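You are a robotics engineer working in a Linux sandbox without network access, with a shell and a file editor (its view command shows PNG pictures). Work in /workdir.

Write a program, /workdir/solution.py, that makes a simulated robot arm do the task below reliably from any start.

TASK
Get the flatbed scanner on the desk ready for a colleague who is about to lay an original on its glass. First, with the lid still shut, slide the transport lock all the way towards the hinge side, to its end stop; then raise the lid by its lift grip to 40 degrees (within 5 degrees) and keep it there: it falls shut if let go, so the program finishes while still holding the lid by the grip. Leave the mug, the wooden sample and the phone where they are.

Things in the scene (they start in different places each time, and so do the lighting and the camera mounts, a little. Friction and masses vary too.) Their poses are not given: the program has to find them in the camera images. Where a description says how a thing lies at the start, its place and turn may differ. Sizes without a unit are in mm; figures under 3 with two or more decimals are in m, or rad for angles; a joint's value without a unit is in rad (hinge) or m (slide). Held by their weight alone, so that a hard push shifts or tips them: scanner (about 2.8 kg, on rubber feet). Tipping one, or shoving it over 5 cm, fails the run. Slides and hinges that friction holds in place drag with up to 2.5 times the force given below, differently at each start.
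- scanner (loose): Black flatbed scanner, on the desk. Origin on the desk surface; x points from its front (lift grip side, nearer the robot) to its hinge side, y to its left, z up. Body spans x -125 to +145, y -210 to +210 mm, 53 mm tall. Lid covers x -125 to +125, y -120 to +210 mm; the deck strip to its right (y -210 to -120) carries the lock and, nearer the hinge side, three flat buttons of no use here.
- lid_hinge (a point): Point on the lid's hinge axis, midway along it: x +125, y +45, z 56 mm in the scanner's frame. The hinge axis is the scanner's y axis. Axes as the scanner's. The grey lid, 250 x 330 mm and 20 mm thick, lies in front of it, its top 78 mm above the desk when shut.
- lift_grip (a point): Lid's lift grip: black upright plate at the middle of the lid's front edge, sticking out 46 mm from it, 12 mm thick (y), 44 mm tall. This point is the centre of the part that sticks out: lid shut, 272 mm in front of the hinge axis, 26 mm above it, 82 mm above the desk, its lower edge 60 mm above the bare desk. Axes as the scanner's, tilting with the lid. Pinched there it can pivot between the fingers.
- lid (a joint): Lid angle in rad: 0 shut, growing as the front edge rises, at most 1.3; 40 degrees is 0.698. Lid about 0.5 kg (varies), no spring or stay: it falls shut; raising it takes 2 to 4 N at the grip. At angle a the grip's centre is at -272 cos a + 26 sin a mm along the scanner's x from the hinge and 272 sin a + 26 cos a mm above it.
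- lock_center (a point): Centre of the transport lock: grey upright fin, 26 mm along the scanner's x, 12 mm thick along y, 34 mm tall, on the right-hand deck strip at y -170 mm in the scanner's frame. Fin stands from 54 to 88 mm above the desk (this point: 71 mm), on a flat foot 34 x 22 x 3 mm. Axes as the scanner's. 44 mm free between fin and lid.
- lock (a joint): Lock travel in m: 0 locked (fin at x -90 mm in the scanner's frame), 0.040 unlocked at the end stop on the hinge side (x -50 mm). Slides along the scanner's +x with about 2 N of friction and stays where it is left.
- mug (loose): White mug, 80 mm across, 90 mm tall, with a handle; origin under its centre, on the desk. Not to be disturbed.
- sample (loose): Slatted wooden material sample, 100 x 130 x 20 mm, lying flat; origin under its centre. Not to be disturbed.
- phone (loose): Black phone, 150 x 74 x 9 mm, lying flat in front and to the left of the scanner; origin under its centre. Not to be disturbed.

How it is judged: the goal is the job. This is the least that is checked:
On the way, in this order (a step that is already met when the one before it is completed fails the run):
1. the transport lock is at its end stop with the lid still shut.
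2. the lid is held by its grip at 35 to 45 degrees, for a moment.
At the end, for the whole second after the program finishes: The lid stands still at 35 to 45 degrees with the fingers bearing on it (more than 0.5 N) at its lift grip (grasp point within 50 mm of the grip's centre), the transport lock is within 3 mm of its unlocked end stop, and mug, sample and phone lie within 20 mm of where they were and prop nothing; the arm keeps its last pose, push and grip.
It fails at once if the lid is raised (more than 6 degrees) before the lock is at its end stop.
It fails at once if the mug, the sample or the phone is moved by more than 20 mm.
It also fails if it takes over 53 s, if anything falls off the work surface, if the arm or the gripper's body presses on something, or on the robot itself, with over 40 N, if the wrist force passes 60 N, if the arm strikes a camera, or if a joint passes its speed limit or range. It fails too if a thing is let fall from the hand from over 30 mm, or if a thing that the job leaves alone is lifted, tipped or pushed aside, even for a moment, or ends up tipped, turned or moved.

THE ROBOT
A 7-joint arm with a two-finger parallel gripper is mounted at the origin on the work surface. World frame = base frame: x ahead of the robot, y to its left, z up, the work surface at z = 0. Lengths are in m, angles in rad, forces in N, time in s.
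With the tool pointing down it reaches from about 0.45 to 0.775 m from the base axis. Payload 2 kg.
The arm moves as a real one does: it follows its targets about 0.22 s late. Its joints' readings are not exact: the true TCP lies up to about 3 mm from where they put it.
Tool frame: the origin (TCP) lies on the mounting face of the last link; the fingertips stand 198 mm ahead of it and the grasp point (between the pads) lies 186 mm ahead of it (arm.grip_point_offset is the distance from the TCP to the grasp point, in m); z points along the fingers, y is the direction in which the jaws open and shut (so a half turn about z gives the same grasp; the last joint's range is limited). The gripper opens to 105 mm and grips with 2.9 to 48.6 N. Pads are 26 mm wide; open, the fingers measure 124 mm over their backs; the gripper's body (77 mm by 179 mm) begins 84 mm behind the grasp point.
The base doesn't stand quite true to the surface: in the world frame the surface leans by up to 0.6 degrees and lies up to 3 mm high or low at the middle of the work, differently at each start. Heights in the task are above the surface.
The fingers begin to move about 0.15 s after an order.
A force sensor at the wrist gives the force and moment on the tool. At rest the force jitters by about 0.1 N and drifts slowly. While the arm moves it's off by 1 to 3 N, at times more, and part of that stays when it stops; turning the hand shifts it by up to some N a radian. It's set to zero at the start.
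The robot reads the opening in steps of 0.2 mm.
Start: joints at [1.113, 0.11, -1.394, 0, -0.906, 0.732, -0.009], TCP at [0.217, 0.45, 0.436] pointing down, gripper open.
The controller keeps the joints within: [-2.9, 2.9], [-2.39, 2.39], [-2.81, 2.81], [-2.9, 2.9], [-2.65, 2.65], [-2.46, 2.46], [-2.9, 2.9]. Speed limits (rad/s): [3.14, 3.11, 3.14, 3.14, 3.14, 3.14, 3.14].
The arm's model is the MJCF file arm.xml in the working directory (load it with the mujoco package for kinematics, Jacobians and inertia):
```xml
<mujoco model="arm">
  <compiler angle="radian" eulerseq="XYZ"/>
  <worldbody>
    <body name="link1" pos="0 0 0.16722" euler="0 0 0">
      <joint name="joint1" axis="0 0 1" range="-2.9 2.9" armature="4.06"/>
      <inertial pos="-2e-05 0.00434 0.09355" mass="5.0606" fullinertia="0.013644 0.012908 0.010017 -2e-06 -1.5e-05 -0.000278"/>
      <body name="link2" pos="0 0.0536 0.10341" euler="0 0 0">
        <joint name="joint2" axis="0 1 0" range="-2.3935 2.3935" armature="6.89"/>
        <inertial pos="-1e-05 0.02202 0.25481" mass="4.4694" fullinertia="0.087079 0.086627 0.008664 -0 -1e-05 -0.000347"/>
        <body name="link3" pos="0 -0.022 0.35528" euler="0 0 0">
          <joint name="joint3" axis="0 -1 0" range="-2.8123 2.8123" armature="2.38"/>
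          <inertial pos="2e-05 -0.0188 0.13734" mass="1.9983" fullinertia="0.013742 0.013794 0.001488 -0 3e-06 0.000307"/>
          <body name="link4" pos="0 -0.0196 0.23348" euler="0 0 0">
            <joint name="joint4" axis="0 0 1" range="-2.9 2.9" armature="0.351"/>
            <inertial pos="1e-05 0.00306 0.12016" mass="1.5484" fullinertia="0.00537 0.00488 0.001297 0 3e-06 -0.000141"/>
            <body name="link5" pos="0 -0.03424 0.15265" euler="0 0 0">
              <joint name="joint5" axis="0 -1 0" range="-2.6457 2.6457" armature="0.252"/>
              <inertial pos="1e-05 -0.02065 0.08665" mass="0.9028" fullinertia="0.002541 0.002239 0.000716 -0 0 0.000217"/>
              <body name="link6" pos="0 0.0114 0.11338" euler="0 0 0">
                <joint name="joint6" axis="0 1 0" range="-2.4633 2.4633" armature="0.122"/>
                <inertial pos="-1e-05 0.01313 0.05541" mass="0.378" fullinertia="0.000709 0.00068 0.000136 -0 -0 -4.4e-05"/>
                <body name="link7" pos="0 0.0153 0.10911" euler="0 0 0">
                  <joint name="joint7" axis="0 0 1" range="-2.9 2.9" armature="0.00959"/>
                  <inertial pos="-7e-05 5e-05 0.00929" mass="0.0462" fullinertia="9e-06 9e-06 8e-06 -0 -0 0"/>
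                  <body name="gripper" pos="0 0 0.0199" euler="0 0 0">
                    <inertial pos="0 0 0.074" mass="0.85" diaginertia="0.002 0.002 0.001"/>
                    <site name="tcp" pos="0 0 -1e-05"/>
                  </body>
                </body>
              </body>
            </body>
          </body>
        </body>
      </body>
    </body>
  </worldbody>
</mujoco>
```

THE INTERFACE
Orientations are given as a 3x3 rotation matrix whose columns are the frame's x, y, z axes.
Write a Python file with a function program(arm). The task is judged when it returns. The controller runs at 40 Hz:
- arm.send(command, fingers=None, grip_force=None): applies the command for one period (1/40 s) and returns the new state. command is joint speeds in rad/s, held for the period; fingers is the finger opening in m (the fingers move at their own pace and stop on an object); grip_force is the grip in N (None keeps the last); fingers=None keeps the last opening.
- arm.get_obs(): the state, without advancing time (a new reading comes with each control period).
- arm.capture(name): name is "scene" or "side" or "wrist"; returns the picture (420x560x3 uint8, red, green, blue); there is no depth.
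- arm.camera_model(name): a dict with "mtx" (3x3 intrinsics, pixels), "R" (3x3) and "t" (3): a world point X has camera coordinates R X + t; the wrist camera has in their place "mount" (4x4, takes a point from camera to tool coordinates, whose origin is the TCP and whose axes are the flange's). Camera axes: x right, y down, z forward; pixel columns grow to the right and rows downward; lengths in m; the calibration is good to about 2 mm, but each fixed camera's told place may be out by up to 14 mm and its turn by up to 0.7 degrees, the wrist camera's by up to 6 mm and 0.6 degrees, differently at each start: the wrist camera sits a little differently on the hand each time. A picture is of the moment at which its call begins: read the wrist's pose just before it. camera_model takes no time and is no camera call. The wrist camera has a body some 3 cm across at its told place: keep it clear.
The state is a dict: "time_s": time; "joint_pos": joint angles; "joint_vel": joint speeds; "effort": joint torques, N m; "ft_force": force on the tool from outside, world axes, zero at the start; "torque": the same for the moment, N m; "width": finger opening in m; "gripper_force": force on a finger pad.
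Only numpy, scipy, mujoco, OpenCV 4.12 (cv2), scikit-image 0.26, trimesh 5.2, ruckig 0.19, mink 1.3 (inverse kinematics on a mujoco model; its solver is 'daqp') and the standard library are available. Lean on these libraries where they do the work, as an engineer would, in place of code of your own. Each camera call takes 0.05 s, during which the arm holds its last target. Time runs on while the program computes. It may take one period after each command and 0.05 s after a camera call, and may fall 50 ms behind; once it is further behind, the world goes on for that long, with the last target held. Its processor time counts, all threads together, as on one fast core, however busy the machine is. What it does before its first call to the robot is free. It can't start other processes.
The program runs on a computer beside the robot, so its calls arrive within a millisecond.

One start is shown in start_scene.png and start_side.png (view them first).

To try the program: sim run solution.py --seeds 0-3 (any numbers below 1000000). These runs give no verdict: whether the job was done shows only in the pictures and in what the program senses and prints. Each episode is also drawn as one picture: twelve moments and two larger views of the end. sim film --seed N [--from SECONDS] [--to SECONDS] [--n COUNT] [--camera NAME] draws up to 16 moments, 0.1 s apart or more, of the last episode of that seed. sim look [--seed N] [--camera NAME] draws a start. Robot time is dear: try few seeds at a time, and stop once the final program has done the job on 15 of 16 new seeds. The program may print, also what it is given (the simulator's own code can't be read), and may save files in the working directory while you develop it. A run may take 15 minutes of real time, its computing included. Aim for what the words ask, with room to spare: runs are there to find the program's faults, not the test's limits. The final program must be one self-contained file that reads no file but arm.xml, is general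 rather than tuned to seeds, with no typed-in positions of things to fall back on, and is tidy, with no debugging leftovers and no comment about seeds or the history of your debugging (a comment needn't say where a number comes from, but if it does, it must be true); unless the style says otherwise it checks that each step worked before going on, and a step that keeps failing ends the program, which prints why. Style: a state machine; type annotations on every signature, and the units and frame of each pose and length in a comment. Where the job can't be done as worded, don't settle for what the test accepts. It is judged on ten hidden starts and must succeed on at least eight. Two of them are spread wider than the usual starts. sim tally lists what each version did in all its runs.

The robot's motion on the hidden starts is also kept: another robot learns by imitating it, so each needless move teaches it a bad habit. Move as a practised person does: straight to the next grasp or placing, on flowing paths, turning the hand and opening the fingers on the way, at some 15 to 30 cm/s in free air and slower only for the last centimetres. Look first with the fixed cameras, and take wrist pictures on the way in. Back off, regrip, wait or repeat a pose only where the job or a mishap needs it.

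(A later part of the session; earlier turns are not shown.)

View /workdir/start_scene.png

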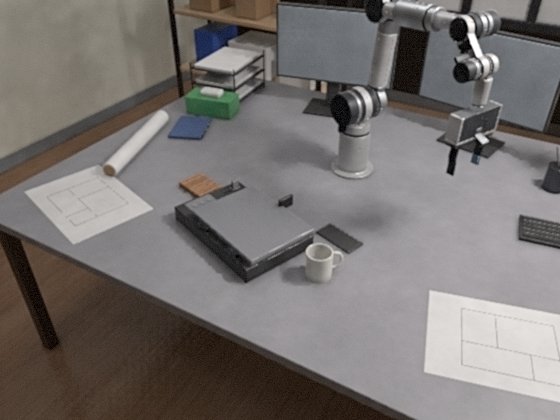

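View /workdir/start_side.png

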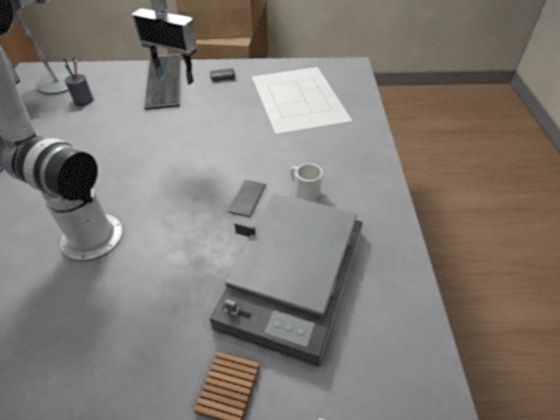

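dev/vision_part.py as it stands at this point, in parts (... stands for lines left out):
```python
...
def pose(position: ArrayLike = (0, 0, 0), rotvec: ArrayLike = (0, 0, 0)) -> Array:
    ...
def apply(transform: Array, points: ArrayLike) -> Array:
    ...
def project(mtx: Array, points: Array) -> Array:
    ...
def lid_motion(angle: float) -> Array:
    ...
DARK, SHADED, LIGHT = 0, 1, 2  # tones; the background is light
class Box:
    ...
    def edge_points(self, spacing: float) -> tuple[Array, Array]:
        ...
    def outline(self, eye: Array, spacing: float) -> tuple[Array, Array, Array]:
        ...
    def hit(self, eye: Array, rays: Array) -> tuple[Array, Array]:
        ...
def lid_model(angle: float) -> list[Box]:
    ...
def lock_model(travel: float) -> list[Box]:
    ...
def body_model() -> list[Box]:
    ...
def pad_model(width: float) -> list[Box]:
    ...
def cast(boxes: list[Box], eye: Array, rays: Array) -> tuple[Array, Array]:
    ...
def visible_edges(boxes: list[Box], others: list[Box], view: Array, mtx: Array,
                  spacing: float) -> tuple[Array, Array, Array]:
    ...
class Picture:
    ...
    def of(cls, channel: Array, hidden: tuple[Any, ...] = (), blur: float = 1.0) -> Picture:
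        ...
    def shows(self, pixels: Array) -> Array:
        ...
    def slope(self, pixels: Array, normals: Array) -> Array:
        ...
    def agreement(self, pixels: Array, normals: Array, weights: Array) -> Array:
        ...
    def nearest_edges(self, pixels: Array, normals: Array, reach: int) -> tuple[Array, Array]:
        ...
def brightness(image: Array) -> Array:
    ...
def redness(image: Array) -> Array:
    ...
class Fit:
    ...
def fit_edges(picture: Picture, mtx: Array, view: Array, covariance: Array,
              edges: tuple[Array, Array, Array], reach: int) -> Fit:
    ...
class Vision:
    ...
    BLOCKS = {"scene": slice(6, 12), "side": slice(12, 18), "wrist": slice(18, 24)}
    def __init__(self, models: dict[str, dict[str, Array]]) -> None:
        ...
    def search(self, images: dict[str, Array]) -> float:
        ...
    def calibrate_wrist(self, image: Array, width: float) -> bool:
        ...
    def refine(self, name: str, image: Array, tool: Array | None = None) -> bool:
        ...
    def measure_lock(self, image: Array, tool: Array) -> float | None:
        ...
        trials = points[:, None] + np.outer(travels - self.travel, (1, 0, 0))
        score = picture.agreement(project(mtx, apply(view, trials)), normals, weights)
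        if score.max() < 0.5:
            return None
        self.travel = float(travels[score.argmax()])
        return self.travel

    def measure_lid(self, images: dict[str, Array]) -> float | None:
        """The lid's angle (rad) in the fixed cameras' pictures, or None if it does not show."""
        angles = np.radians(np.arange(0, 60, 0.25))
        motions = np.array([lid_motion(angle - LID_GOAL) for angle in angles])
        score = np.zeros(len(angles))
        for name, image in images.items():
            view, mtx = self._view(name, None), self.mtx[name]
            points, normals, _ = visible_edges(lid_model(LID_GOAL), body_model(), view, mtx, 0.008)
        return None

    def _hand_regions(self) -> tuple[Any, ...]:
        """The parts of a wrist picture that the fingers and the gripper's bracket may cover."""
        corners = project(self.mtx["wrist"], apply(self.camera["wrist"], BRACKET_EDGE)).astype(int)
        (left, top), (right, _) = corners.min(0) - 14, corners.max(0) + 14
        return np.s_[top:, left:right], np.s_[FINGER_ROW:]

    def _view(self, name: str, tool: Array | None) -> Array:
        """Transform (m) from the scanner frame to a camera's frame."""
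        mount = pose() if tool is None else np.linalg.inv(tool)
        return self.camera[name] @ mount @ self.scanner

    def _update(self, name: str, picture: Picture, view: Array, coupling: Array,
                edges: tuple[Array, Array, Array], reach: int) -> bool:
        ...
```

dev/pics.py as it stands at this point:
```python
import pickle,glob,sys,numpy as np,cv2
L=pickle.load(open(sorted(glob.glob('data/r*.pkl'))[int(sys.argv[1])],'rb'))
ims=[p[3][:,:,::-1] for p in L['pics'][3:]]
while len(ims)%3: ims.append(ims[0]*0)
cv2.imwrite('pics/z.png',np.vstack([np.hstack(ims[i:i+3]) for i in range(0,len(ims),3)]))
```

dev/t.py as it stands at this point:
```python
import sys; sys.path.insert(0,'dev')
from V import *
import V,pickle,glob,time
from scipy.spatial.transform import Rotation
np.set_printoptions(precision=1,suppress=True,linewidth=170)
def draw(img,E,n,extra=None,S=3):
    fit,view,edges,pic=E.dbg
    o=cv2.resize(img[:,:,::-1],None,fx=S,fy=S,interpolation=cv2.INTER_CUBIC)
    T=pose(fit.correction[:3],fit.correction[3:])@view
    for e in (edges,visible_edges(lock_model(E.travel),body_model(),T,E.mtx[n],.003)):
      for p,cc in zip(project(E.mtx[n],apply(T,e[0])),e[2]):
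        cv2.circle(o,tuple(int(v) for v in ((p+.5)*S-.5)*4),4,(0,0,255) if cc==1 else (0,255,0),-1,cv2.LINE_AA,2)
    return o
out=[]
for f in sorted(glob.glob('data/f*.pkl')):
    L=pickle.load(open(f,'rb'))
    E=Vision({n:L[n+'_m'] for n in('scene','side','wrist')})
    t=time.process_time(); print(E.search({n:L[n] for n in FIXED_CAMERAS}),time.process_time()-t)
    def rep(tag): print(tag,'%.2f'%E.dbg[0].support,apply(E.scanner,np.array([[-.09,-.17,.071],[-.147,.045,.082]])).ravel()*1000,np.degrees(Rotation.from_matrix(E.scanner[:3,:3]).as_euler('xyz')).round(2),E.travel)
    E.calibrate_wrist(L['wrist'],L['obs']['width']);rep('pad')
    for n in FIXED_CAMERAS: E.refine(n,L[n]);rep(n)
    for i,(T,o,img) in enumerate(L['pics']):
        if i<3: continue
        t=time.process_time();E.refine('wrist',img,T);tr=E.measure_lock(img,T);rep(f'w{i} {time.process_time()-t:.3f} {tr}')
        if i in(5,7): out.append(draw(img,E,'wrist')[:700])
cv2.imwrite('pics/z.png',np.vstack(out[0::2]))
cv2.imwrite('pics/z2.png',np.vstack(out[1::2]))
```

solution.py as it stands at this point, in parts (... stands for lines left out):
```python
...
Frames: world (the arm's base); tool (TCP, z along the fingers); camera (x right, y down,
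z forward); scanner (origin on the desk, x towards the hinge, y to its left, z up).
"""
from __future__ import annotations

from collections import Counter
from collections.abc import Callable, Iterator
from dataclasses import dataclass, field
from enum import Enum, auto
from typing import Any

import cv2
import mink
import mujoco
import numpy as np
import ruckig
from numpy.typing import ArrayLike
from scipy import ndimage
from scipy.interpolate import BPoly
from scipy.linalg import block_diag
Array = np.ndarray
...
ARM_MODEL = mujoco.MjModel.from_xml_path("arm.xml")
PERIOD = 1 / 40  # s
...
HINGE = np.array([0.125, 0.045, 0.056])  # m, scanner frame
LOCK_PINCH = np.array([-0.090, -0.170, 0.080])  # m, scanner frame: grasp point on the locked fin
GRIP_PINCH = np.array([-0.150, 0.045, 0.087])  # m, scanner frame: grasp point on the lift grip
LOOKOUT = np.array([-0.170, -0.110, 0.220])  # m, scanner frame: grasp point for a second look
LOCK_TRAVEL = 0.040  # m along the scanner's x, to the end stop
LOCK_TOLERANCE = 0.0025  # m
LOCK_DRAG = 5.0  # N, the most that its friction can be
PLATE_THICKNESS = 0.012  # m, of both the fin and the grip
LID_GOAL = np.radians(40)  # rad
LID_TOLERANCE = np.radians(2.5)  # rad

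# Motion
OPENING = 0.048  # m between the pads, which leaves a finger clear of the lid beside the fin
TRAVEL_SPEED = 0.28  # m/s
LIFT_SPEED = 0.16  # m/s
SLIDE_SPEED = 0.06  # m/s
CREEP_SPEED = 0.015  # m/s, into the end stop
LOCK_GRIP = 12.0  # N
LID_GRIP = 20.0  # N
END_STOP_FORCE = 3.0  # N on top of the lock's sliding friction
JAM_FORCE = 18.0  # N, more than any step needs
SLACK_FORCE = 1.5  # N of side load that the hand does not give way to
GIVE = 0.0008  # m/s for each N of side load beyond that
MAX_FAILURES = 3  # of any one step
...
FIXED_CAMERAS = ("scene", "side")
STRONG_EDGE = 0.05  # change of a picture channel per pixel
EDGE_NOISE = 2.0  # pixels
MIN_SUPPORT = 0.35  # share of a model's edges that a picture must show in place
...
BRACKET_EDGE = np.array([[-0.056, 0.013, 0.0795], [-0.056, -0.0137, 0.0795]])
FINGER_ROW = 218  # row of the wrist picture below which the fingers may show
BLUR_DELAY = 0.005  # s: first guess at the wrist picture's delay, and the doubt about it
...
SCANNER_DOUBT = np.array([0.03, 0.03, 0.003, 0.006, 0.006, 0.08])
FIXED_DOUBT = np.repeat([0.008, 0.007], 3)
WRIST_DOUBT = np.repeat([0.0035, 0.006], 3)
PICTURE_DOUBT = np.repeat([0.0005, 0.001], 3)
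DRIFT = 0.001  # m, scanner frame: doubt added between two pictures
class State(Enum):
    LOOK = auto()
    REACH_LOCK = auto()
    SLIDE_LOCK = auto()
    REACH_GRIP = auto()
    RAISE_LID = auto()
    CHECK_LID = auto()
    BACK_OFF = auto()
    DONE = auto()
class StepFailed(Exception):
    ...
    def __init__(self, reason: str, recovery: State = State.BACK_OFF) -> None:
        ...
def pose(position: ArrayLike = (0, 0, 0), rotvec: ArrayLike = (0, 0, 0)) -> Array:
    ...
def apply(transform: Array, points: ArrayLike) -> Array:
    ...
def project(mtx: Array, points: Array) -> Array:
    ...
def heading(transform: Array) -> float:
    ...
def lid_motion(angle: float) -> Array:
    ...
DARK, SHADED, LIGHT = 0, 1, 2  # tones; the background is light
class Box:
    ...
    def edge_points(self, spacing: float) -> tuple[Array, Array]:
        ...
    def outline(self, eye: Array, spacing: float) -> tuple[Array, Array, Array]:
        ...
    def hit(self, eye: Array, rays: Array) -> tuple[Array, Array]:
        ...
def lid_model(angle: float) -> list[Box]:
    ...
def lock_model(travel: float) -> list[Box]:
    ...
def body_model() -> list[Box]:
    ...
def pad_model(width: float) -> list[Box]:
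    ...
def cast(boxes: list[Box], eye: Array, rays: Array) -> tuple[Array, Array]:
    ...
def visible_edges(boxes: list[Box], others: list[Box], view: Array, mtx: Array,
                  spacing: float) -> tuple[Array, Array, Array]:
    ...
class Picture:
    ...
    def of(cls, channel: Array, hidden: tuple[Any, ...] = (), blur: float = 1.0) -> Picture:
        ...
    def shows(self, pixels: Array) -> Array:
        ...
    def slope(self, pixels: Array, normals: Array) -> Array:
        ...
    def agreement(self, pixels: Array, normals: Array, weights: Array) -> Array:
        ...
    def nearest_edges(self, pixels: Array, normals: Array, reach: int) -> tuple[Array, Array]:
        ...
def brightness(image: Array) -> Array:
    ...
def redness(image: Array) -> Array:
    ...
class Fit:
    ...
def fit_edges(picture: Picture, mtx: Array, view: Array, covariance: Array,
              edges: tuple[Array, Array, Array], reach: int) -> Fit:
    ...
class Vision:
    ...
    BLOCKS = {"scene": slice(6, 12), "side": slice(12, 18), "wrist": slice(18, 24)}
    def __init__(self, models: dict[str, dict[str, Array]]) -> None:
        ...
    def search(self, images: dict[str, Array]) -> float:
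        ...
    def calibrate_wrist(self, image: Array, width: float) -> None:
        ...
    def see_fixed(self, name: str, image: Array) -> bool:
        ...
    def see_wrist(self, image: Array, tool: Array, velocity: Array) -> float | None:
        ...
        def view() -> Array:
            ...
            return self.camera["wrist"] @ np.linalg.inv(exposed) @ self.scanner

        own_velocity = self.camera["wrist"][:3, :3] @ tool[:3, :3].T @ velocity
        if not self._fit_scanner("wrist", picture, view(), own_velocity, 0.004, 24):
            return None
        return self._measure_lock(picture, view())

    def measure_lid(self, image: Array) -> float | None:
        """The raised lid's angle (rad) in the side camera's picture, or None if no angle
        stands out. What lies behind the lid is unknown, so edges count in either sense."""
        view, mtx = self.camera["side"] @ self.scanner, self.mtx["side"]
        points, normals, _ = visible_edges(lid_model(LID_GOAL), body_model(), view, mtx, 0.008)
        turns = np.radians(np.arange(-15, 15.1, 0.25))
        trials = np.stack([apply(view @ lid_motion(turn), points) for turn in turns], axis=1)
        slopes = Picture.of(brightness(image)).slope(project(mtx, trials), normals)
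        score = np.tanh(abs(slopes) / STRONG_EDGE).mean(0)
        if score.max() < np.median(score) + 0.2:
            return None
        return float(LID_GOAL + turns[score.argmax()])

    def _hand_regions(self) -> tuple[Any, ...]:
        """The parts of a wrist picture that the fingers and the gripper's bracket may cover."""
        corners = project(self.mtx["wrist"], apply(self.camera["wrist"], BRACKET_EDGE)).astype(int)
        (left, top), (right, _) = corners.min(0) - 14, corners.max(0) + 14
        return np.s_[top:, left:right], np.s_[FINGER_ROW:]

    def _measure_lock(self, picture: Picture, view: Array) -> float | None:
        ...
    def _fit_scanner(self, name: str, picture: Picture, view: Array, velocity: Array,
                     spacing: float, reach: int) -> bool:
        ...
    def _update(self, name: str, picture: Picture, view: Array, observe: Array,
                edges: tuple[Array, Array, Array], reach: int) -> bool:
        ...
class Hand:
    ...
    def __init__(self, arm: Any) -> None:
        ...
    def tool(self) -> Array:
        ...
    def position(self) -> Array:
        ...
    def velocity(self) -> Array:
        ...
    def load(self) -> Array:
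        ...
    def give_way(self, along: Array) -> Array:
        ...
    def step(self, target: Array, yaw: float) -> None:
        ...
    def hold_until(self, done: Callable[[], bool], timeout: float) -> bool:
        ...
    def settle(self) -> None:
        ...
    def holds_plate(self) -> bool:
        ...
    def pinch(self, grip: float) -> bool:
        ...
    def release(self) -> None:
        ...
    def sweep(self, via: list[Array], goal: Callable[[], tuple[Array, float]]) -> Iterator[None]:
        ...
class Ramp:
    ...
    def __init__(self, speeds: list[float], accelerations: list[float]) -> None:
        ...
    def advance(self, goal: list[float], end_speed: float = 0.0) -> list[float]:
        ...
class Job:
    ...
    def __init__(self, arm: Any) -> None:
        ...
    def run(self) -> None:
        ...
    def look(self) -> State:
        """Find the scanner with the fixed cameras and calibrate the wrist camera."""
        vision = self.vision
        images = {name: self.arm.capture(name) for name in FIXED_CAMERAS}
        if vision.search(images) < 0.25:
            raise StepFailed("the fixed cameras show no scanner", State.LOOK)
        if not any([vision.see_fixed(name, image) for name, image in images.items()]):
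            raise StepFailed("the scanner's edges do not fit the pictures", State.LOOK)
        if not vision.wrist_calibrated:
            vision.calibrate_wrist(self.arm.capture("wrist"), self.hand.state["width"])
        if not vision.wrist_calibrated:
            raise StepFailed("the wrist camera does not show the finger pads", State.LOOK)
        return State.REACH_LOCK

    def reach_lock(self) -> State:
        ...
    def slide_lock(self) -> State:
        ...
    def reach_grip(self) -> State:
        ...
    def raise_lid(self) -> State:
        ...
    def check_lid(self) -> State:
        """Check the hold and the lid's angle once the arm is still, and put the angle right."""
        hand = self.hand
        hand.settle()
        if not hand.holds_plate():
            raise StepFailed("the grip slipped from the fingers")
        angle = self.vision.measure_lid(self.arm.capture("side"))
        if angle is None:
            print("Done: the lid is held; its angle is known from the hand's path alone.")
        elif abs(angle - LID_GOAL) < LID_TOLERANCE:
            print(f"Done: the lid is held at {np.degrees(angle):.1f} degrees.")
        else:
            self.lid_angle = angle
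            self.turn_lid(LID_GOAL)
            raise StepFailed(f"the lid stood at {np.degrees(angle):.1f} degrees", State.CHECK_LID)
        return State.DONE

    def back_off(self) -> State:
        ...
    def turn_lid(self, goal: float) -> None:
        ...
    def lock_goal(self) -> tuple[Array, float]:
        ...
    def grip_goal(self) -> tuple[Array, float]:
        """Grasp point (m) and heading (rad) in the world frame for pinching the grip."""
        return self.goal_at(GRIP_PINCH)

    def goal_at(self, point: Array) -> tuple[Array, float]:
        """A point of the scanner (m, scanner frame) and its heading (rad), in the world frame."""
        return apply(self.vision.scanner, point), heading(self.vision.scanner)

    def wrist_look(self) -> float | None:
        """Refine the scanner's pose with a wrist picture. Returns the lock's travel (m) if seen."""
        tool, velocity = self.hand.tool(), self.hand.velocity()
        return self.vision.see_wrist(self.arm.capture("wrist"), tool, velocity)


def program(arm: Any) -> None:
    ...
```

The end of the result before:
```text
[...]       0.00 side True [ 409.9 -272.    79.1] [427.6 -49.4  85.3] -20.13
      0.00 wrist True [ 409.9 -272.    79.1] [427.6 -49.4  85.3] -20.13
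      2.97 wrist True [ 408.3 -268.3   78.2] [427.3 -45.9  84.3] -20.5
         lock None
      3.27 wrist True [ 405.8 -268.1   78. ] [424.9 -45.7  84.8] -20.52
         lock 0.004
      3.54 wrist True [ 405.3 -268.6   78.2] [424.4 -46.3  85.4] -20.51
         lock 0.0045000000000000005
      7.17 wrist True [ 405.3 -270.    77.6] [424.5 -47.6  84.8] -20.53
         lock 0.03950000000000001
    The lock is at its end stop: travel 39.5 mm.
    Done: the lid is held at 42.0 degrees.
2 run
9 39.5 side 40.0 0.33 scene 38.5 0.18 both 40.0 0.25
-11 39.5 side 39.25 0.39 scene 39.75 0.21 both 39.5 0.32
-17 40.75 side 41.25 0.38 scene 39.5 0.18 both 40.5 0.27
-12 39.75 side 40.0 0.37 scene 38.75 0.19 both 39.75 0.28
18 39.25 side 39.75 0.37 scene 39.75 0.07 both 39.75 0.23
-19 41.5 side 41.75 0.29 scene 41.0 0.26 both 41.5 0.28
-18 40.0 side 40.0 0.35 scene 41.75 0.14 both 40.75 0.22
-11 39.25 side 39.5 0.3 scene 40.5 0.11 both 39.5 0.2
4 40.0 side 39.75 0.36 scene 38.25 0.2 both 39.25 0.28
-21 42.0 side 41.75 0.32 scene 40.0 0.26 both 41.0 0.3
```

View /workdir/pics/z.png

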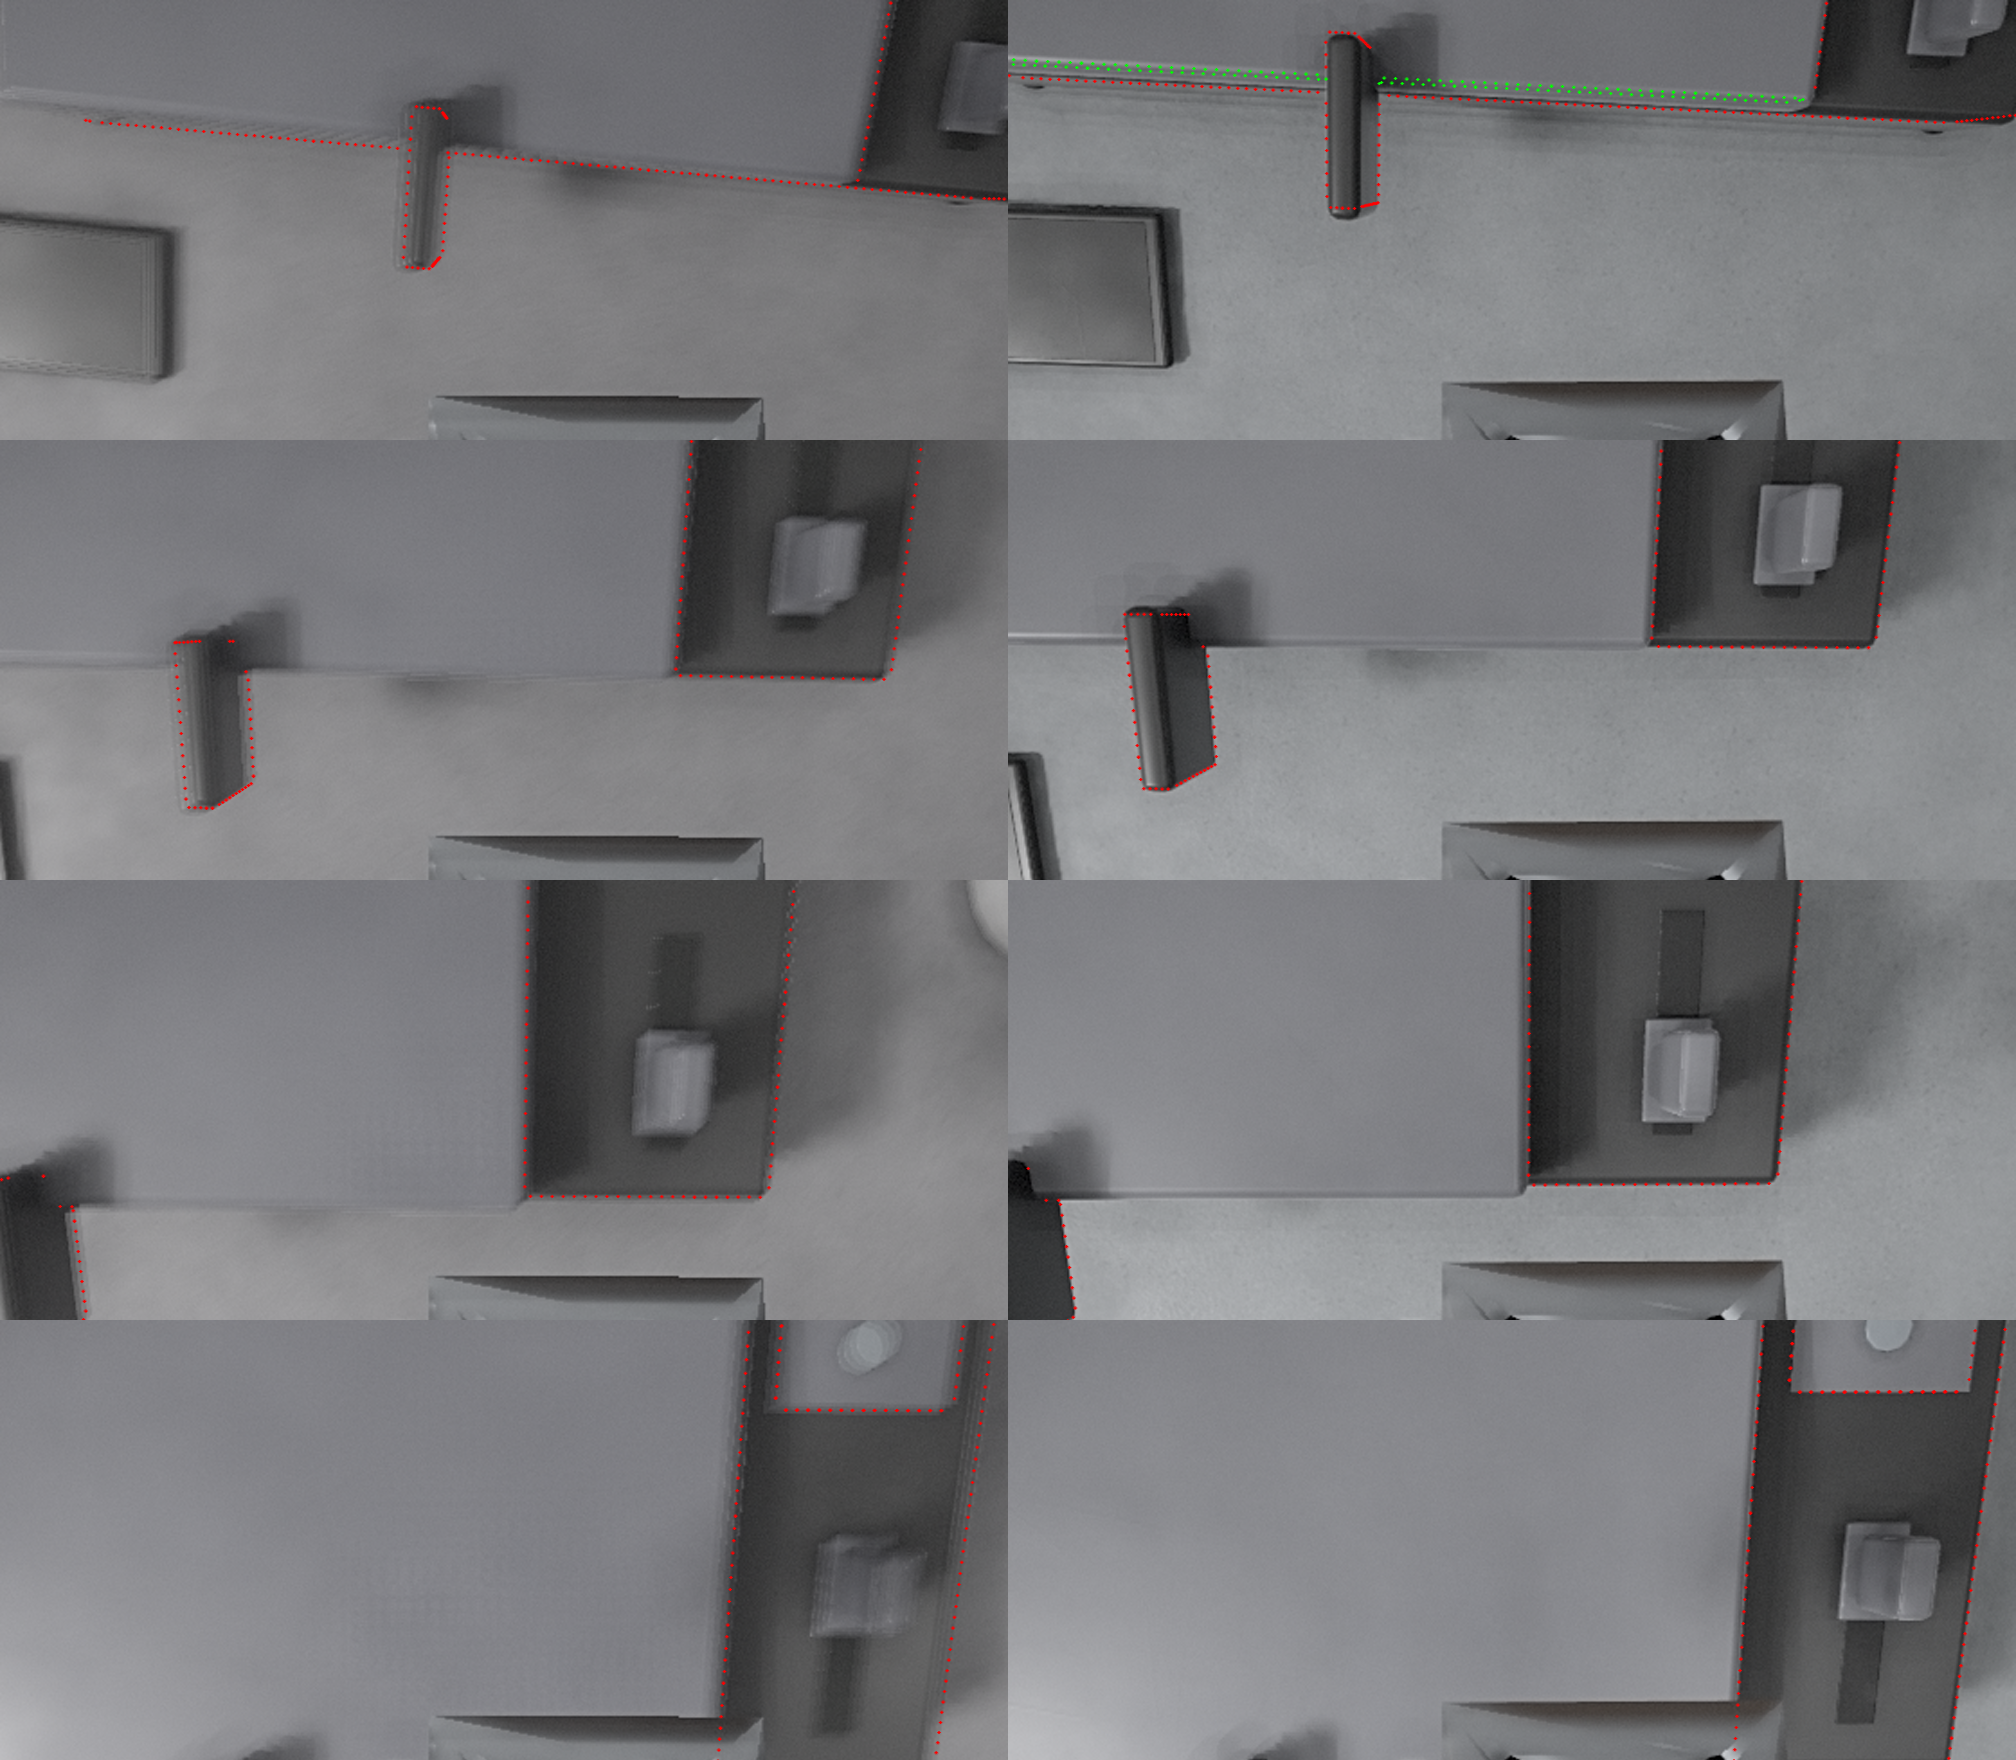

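```bash
cd /workdir; python - <<'E'
s=open('solution.py').read()
def between(a,b,new):
    global s
    i=s.index(a); j=s.index(b,i); s=s[:i]+new+s[j:]
def rep(a,b):
    global s
    assert s.count(a)==1,(a,s.count(a)); s=s.replace(a,b)
between('    def measure_lid','    def _hand_regions','''    def measure_lid(self, images: dict[str, Array]) -> float | None:
        """The raised lid's angle (rad) from its outline in the fixed cameras' pictures, or None
        if no angle stands out. What lies behind the lid is unknown, so either contrast counts."""
        silhouette = [replace(box, top=DARK, side=DARK) for box in lid_model(LID_GOAL)]
        turns = np.radians(np.arange(-15, 15.1, 0.25))
        score = np.zeros(len(turns))
        for name, image in images.items():
            view, mtx = self.camera[name] @ self.scanner, self.mtx[name]
            points, normals, _ = visible_edges(silhouette, [], view, mtx, 0.008)
            trials = np.stack([apply(view @ lid_motion(turn), points) for turn in turns], axis=1)
            slopes = Picture.of(brightness(image)).slope(project(mtx, trials), normals)
            score += np.tanh(abs(slopes) / (2 * STRONG_EDGE)).mean(0) / len(images)
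        if score.max() < np.median(score) + 0.15:
            return None
        return float(LID_GOAL + turns[score.argmax()])

''')
rep("dataclass, field\n","dataclass, field, replace\n")
rep('measure_lid(self.arm.capture("side"))','measure_lid(self.fixed_images())')
rep('''        vision = self.vision
        images = {name: self.arm.capture(name) for name in FIXED_CAMERAS}
''','''        vision, images = self.vision, self.fixed_images()
''')
rep('''    def wrist_look(''','''    def fixed_images(self) -> dict[str, Array]:
        """A picture from each fixed camera."""
        return {name: self.arm.capture(name) for name in FIXED_CAMERAS}

    def wrist_look(''')
rep("np.radians(2.5)","np.radians(3)")
open('solution.py','w').write(s)
E
awk 'length>100' solution.py; sim run solution.py --seeds 2000-2007 | grep -v printed
```

```text
seed 2000: ran (11.87 s, 0.3 s of it while the program computed)
  peaks (forces smoothed over 0.04 s; joint_speed as a share of its limit): {'wrist_N': 12.69, 'joint_speed': 0.24}
    The lock is at its end stop: travel 39.5 mm.
    Done: the lid is held at 39.8 degrees.
seed 2001: ran (12.08 s, 0.28 s of it while the program computed)
  peaks (forces smoothed over 0.04 s; joint_speed as a share of its limit): {'wrist_N': 10.18, 'joint_speed': 0.29}
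    The lock is at its end stop: travel 40.0 mm.
    Done: the lid is held at 39.8 degrees.
seed 2002: ran (10.78 s, 0.26 s of it while the program computed)
  peaks (forces smoothed over 0.04 s; joint_speed as a share of its limit): {'wrist_N': 8.74, 'joint_speed': 0.25}
    The lock is at its end stop: travel 40.0 mm.
    Done: the lid is held at 39.2 degrees.
seed 2003: ran (11.81 s, 0.28 s of it while the program computed)
  peaks (forces smoothed over 0.04 s; joint_speed as a share of its limit): {'wrist_N': 13.26, 'joint_speed': 0.27}
    The lock is at its end stop: travel 39.5 mm.
    Done: the lid is held at 38.5 degrees.
seed 2004: ran (11.37 s, 0.22 s of it while the program computed)
  peaks (forces smoothed over 0.04 s; joint_speed as a share of its limit): {'wrist_N': 12.79, 'joint_speed': 0.25}
    The lock is at its end stop: travel 39.5 mm.
    Done: the lid is held at 39.0 degrees.
seed 2005: ran (11.52 s, 0.2 s of it while the program computed)
  peaks (forces smoothed over 0.04 s; joint_speed as a share of its limit): {'wrist_N': 11.67, 'joint_speed': 0.23}
    The lock is at its end stop: travel 39.5 mm.
    Done: the lid is held at 39.8 degrees.
seed 2006: ran (11.28 s, 0.21 s of it while the program computed)
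  peaks (forces smoothed over 0.04 s; joint_speed as a share of its limit): {'wrist_N': 11.76, 'joint_speed': 0.23}
    The lock is at its end stop: travel 39.5 mm.
    Done: the lid is held; its angle is known from the hand's path alone.
seed 2007: ran (11.94 s, 0.27 s of it while the program computed)
  peaks (forces smoothed over 0.04 s; joint_speed as a share of its limit): {'wrist_N': 11.98, 'joint_speed': 0.26}
    The lock is at its end stop: travel 39.0 mm.
    Done: the lid is held at 39.8 degrees.
seed 2000 drawn, picture: /workdir/pics/film_52_2000.png
seed 2001 drawn, picture: /workdir/pics/film_52_2001.png
seed 2002 drawn, picture: /workdir/pics/film_52_2002.png
seed 2003 drawn, picture: /workdir/pics/film_52_2003.png
seed 2004 drawn, picture: /workdir/pics/film_52_2004.png
seed 2005 drawn, picture: /workdir/pics/film_52_2005.png
seed 2006 drawn, picture: /workdir/pics/film_52_2006.png
seed 2007 drawn, picture: /workdir/pics/film_52_2007.png
8 run
```

```bash
cd /workdir; sim run solution.py --seeds 2008-2015 | grep -v -e printed -e drawn; python - <<'E'
import cv2,glob,numpy as np
fs=sorted(glob.glob('pics/film_*_20[01][0-9].png'),key=lambda f:f[-8:]); print(len(fs))
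I=[cv2.imread(f) for f in fs]
S=[cv2.putText(i[700:1125,720:1170].copy(),f[-8:-4],(5,415),0,.7,(0,255,255),2) for i,f in zip(I,fs)]
cv2.imwrite('pics/z.png',np.vstack([np.hstack(S[k:k+4]) for k in range(0,16,4)]))
S=[cv2.resize(np.hstack([i[75:195,70:250],i[525:645,970:1150]]),None,fx=1.35,fy=1.35,interpolation=cv2.INTER_CUBIC) for i in I]
cv2.imwrite('pics/z2.png',np.vstack([np.hstack(S[k:k+4]) for k in range(0,16,4)]))
E
sim tally solution.py | tail -8
```

View /workdir/pics/z.png

View /workdir/pics/z2.png

```text
seed 2008: ran (11.67 s, 0.33 s of it while the program computed)
  peaks (forces smoothed over 0.04 s; joint_speed as a share of its limit): {'wrist_N': 10.76, 'joint_speed': 0.24}
    The lock is at its end stop: travel 39.5 mm.
    Done: the lid is held at 39.5 degrees.
seed 2009: ran (11.66 s, 0.28 s of it while the program computed)
  peaks (forces smoothed over 0.04 s; joint_speed as a share of its limit): {'wrist_N': 12.48, 'joint_speed': 0.25}
    The lock is at its end stop: travel 40.0 mm.
    Done: the lid is held at 40.2 degrees.
seed 2010: ran (11.37 s, 0.28 s of it while the program computed)
  peaks (forces smoothed over 0.04 s; joint_speed as a share of its limit): {'wrist_N': 10.67, 'joint_speed': 0.23}
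    The lock is at its end stop: travel 41.0 mm.
    Done: the lid is held at 39.8 degrees.
seed 2011: ran (12.07 s, 0.27 s of it while the program computed)
  peaks (forces smoothed over 0.04 s; joint_speed as a share of its limit): {'wrist_N': 10.55, 'joint_speed': 0.26}
    The lock is at its end stop: travel 39.5 mm.
    Done: the lid is held at 38.8 degrees.
seed 2012: ran (11.83 s, 0.18 s of it while the program computed)
  peaks (forces smoothed over 0.04 s; joint_speed as a share of its limit): {'wrist_N': 11.78, 'joint_speed': 0.27}
    The lock is at its end stop: travel 40.5 mm.
    Done: the lid is held at 39.2 degrees.
seed 2013: ran (11.87 s, 0.2 s of it while the program computed)
  peaks (forces smoothed over 0.04 s; joint_speed as a share of its limit): {'wrist_N': 12.04, 'joint_speed': 0.23}
    The lock is at its end stop: travel 39.5 mm.
    Done: the lid is held at 40.5 degrees.
seed 2014: ran (11.42 s, 0.25 s of it while the program computed)
  peaks (forces smoothed over 0.04 s; joint_speed as a share of its limit): {'wrist_N': 11.12, 'joint_speed': 0.22}
    The lock is at its end stop: travel 39.5 mm.
    Done: the lid is held at 40.5 degrees.
seed 2015: ran (11.65 s, 0.28 s of it while the program computed)
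  peaks (forces smoothed over 0.04 s; joint_speed as a share of its limit): {'wrist_N': 12.31, 'joint_speed': 0.22}
    The lock is at its end stop: travel 40.0 mm.
    Done: the lid is held at 40.2 degrees.
8 run
16
version 4, dev/run.py: 1 runs, on seeds 1; peak wrist force 16 N, highest fall 0 mm, largest shift of a thing to be left alone 0 mm
version 5, dev/run.py: 3 runs, on seeds 2-4; peak wrist force 12 N, highest fall 0 mm, largest shift of a thing to be left alone 0 mm
version 6, dev/touch.py: 2 runs, on seeds 3-4; peak wrist force 23 N, highest fall 0 mm, largest shift of a thing to be left alone 0 mm
version 7, dev/run.py: 4 runs, on seeds 5,11,15,17; peak wrist force 13 N, highest fall 0 mm, largest shift of a thing to be left alone 0 mm
version 8, dev/fault.py: 1 runs, on seeds 6; peak wrist force 16 N, highest fall 0 mm, largest shift of a thing to be left alone 0 mm
version 9, solution.py: 8 runs, on seeds 100-107; peak wrist force 14 N, highest fall 0 mm, largest shift of a thing to be left alone 0 mm
version 10, dev/run.py: 2 runs, on seeds 100-101; peak wrist force 13 N, highest fall 0 mm, largest shift of a thing to be left alone 0 mm
version 11, solution.py as it stands: 16 runs, on seeds 2000-2015; peak wrist force 13 N, highest fall 0 mm, largest shift of a thing to be left alone 0 mm
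```

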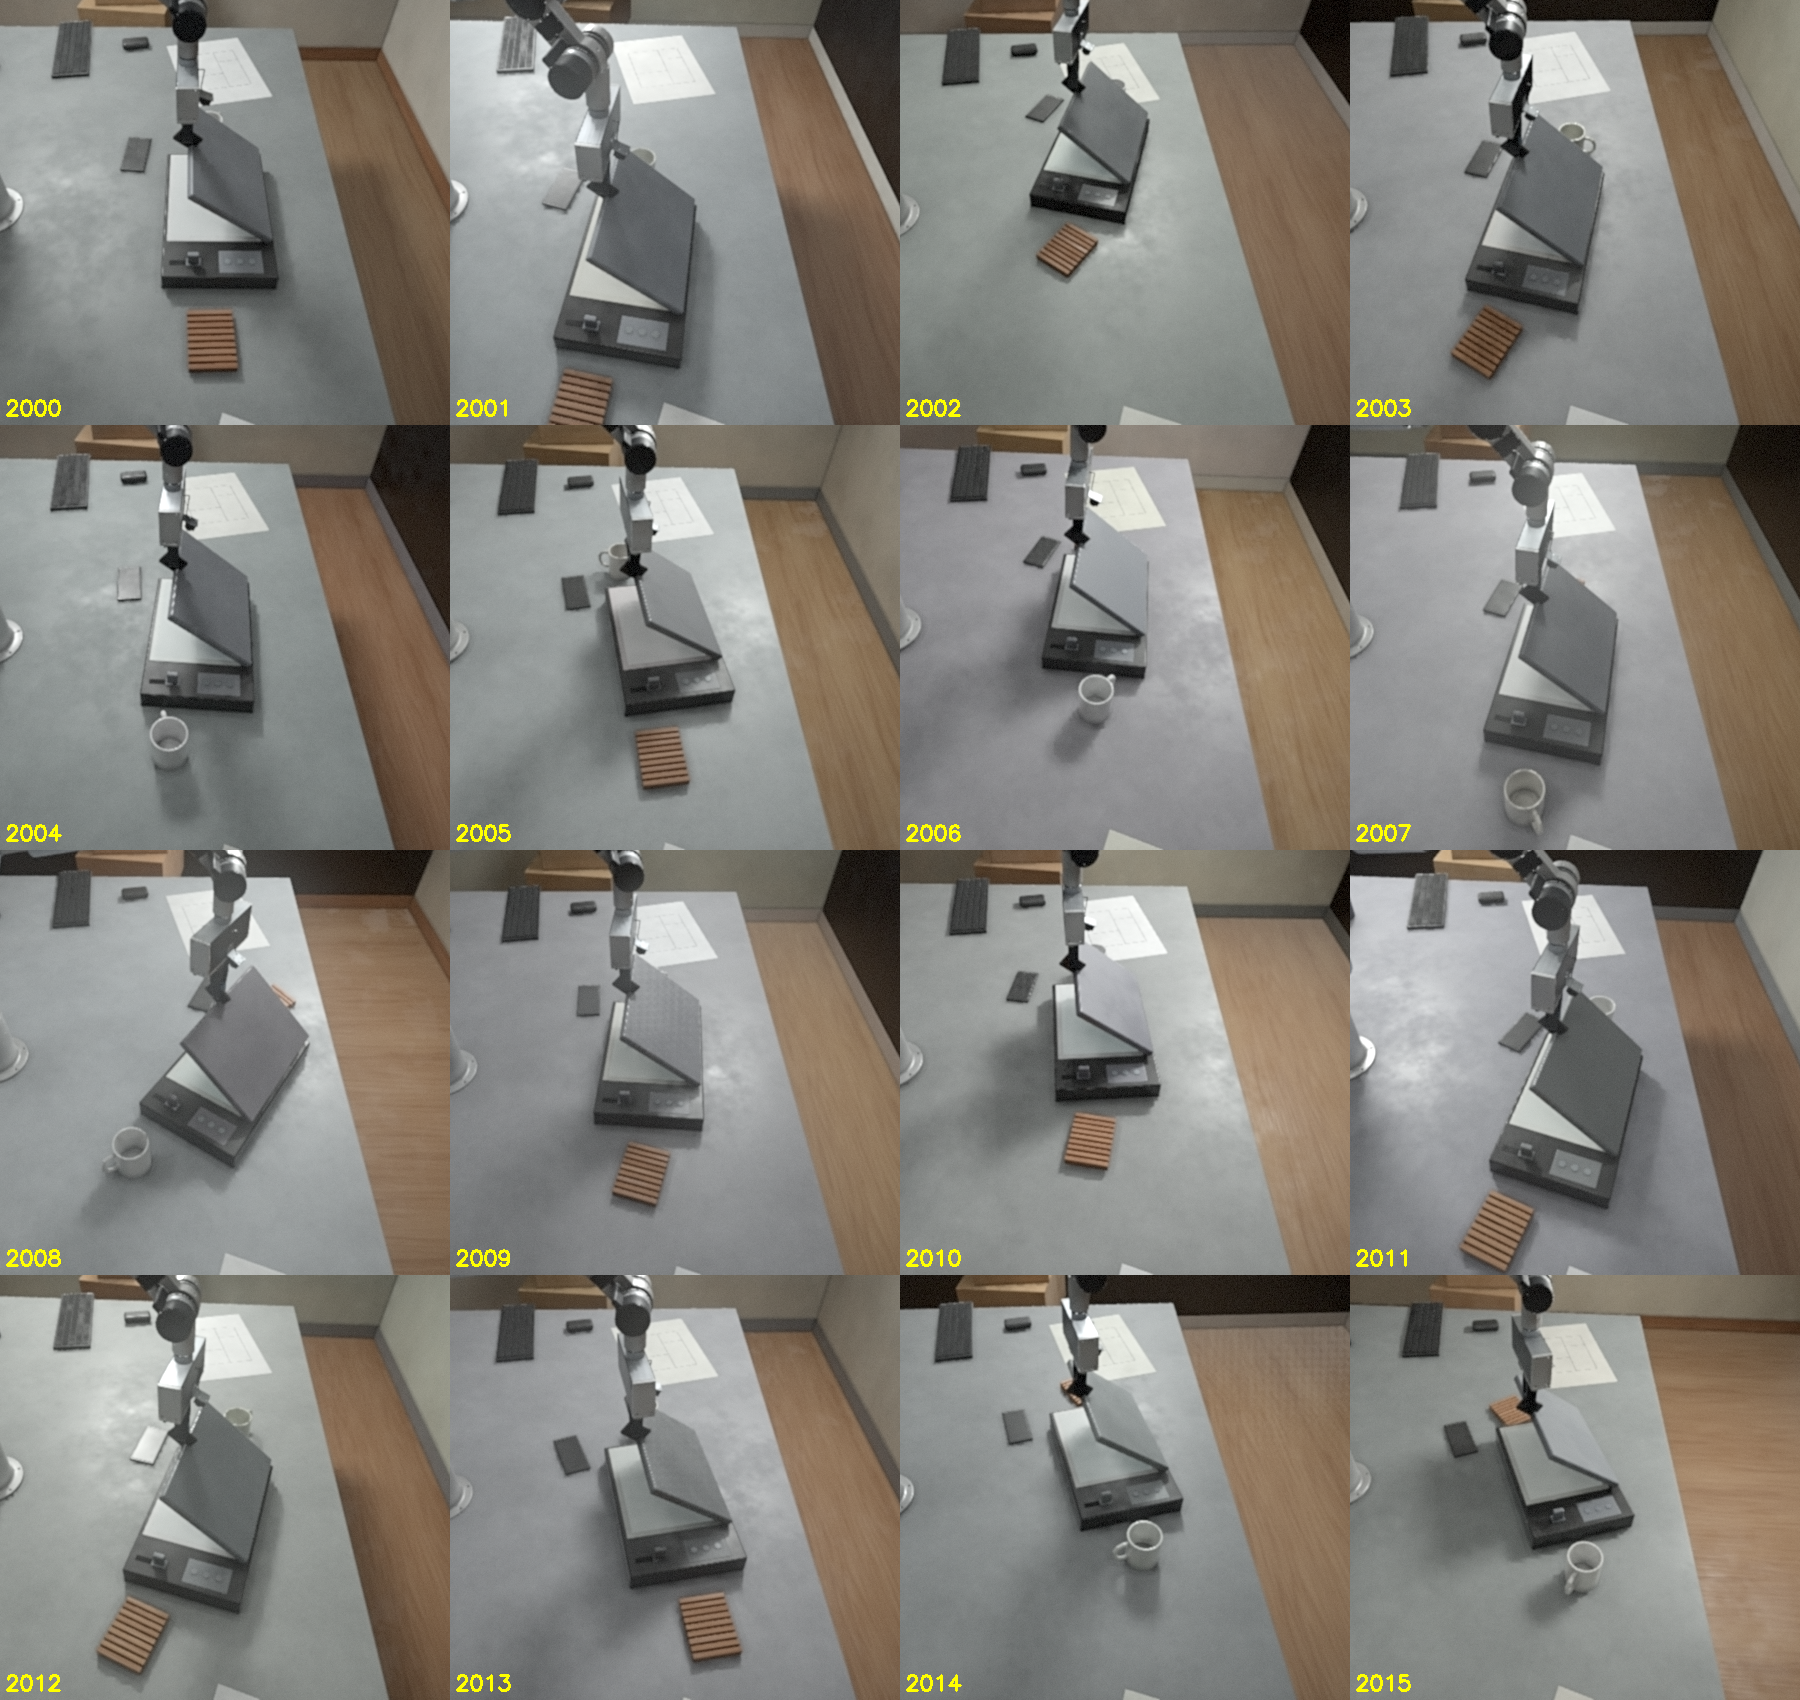

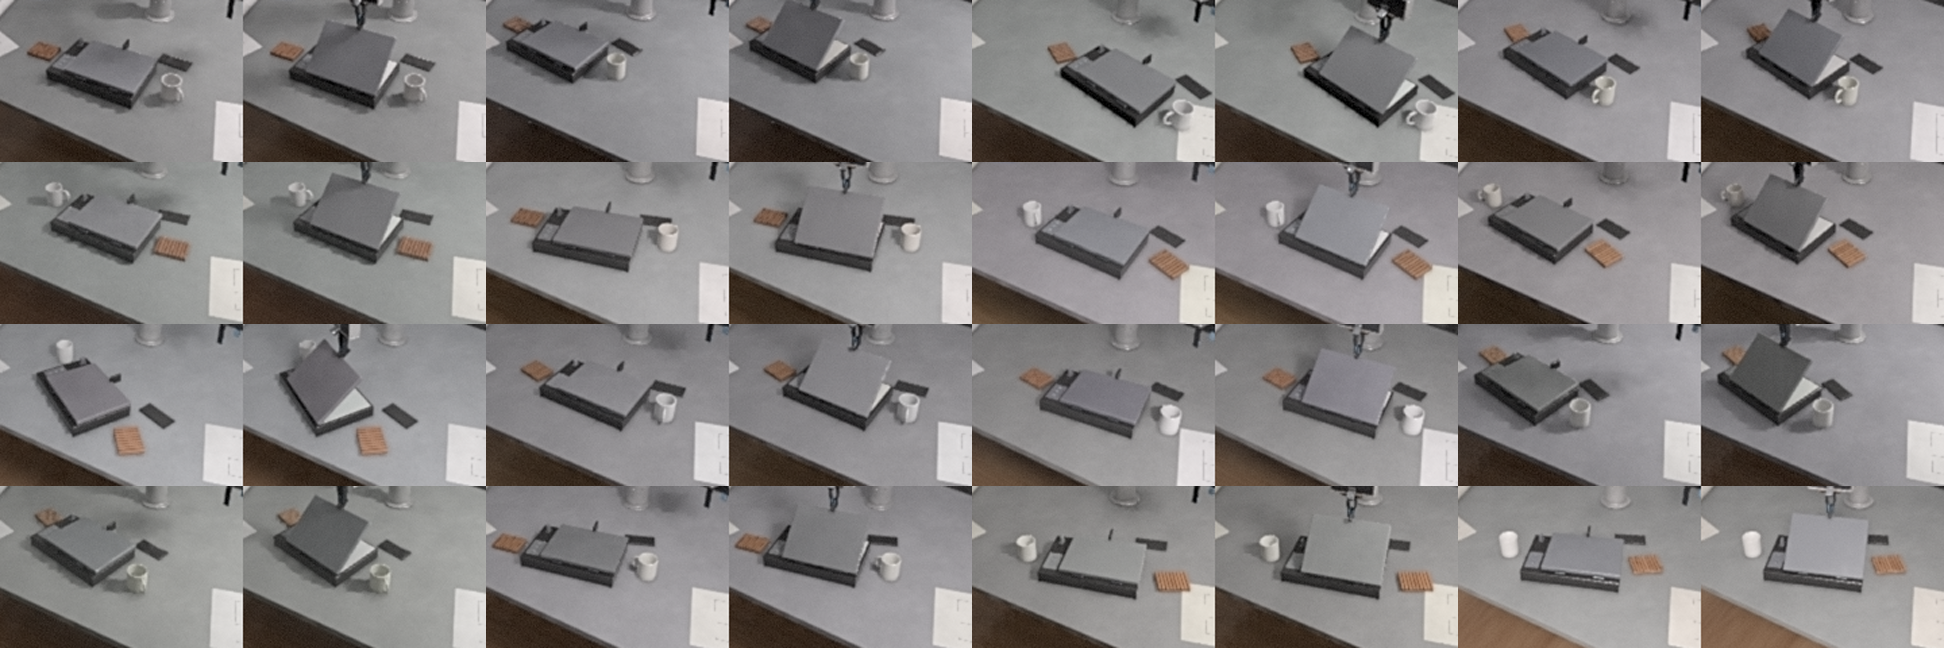

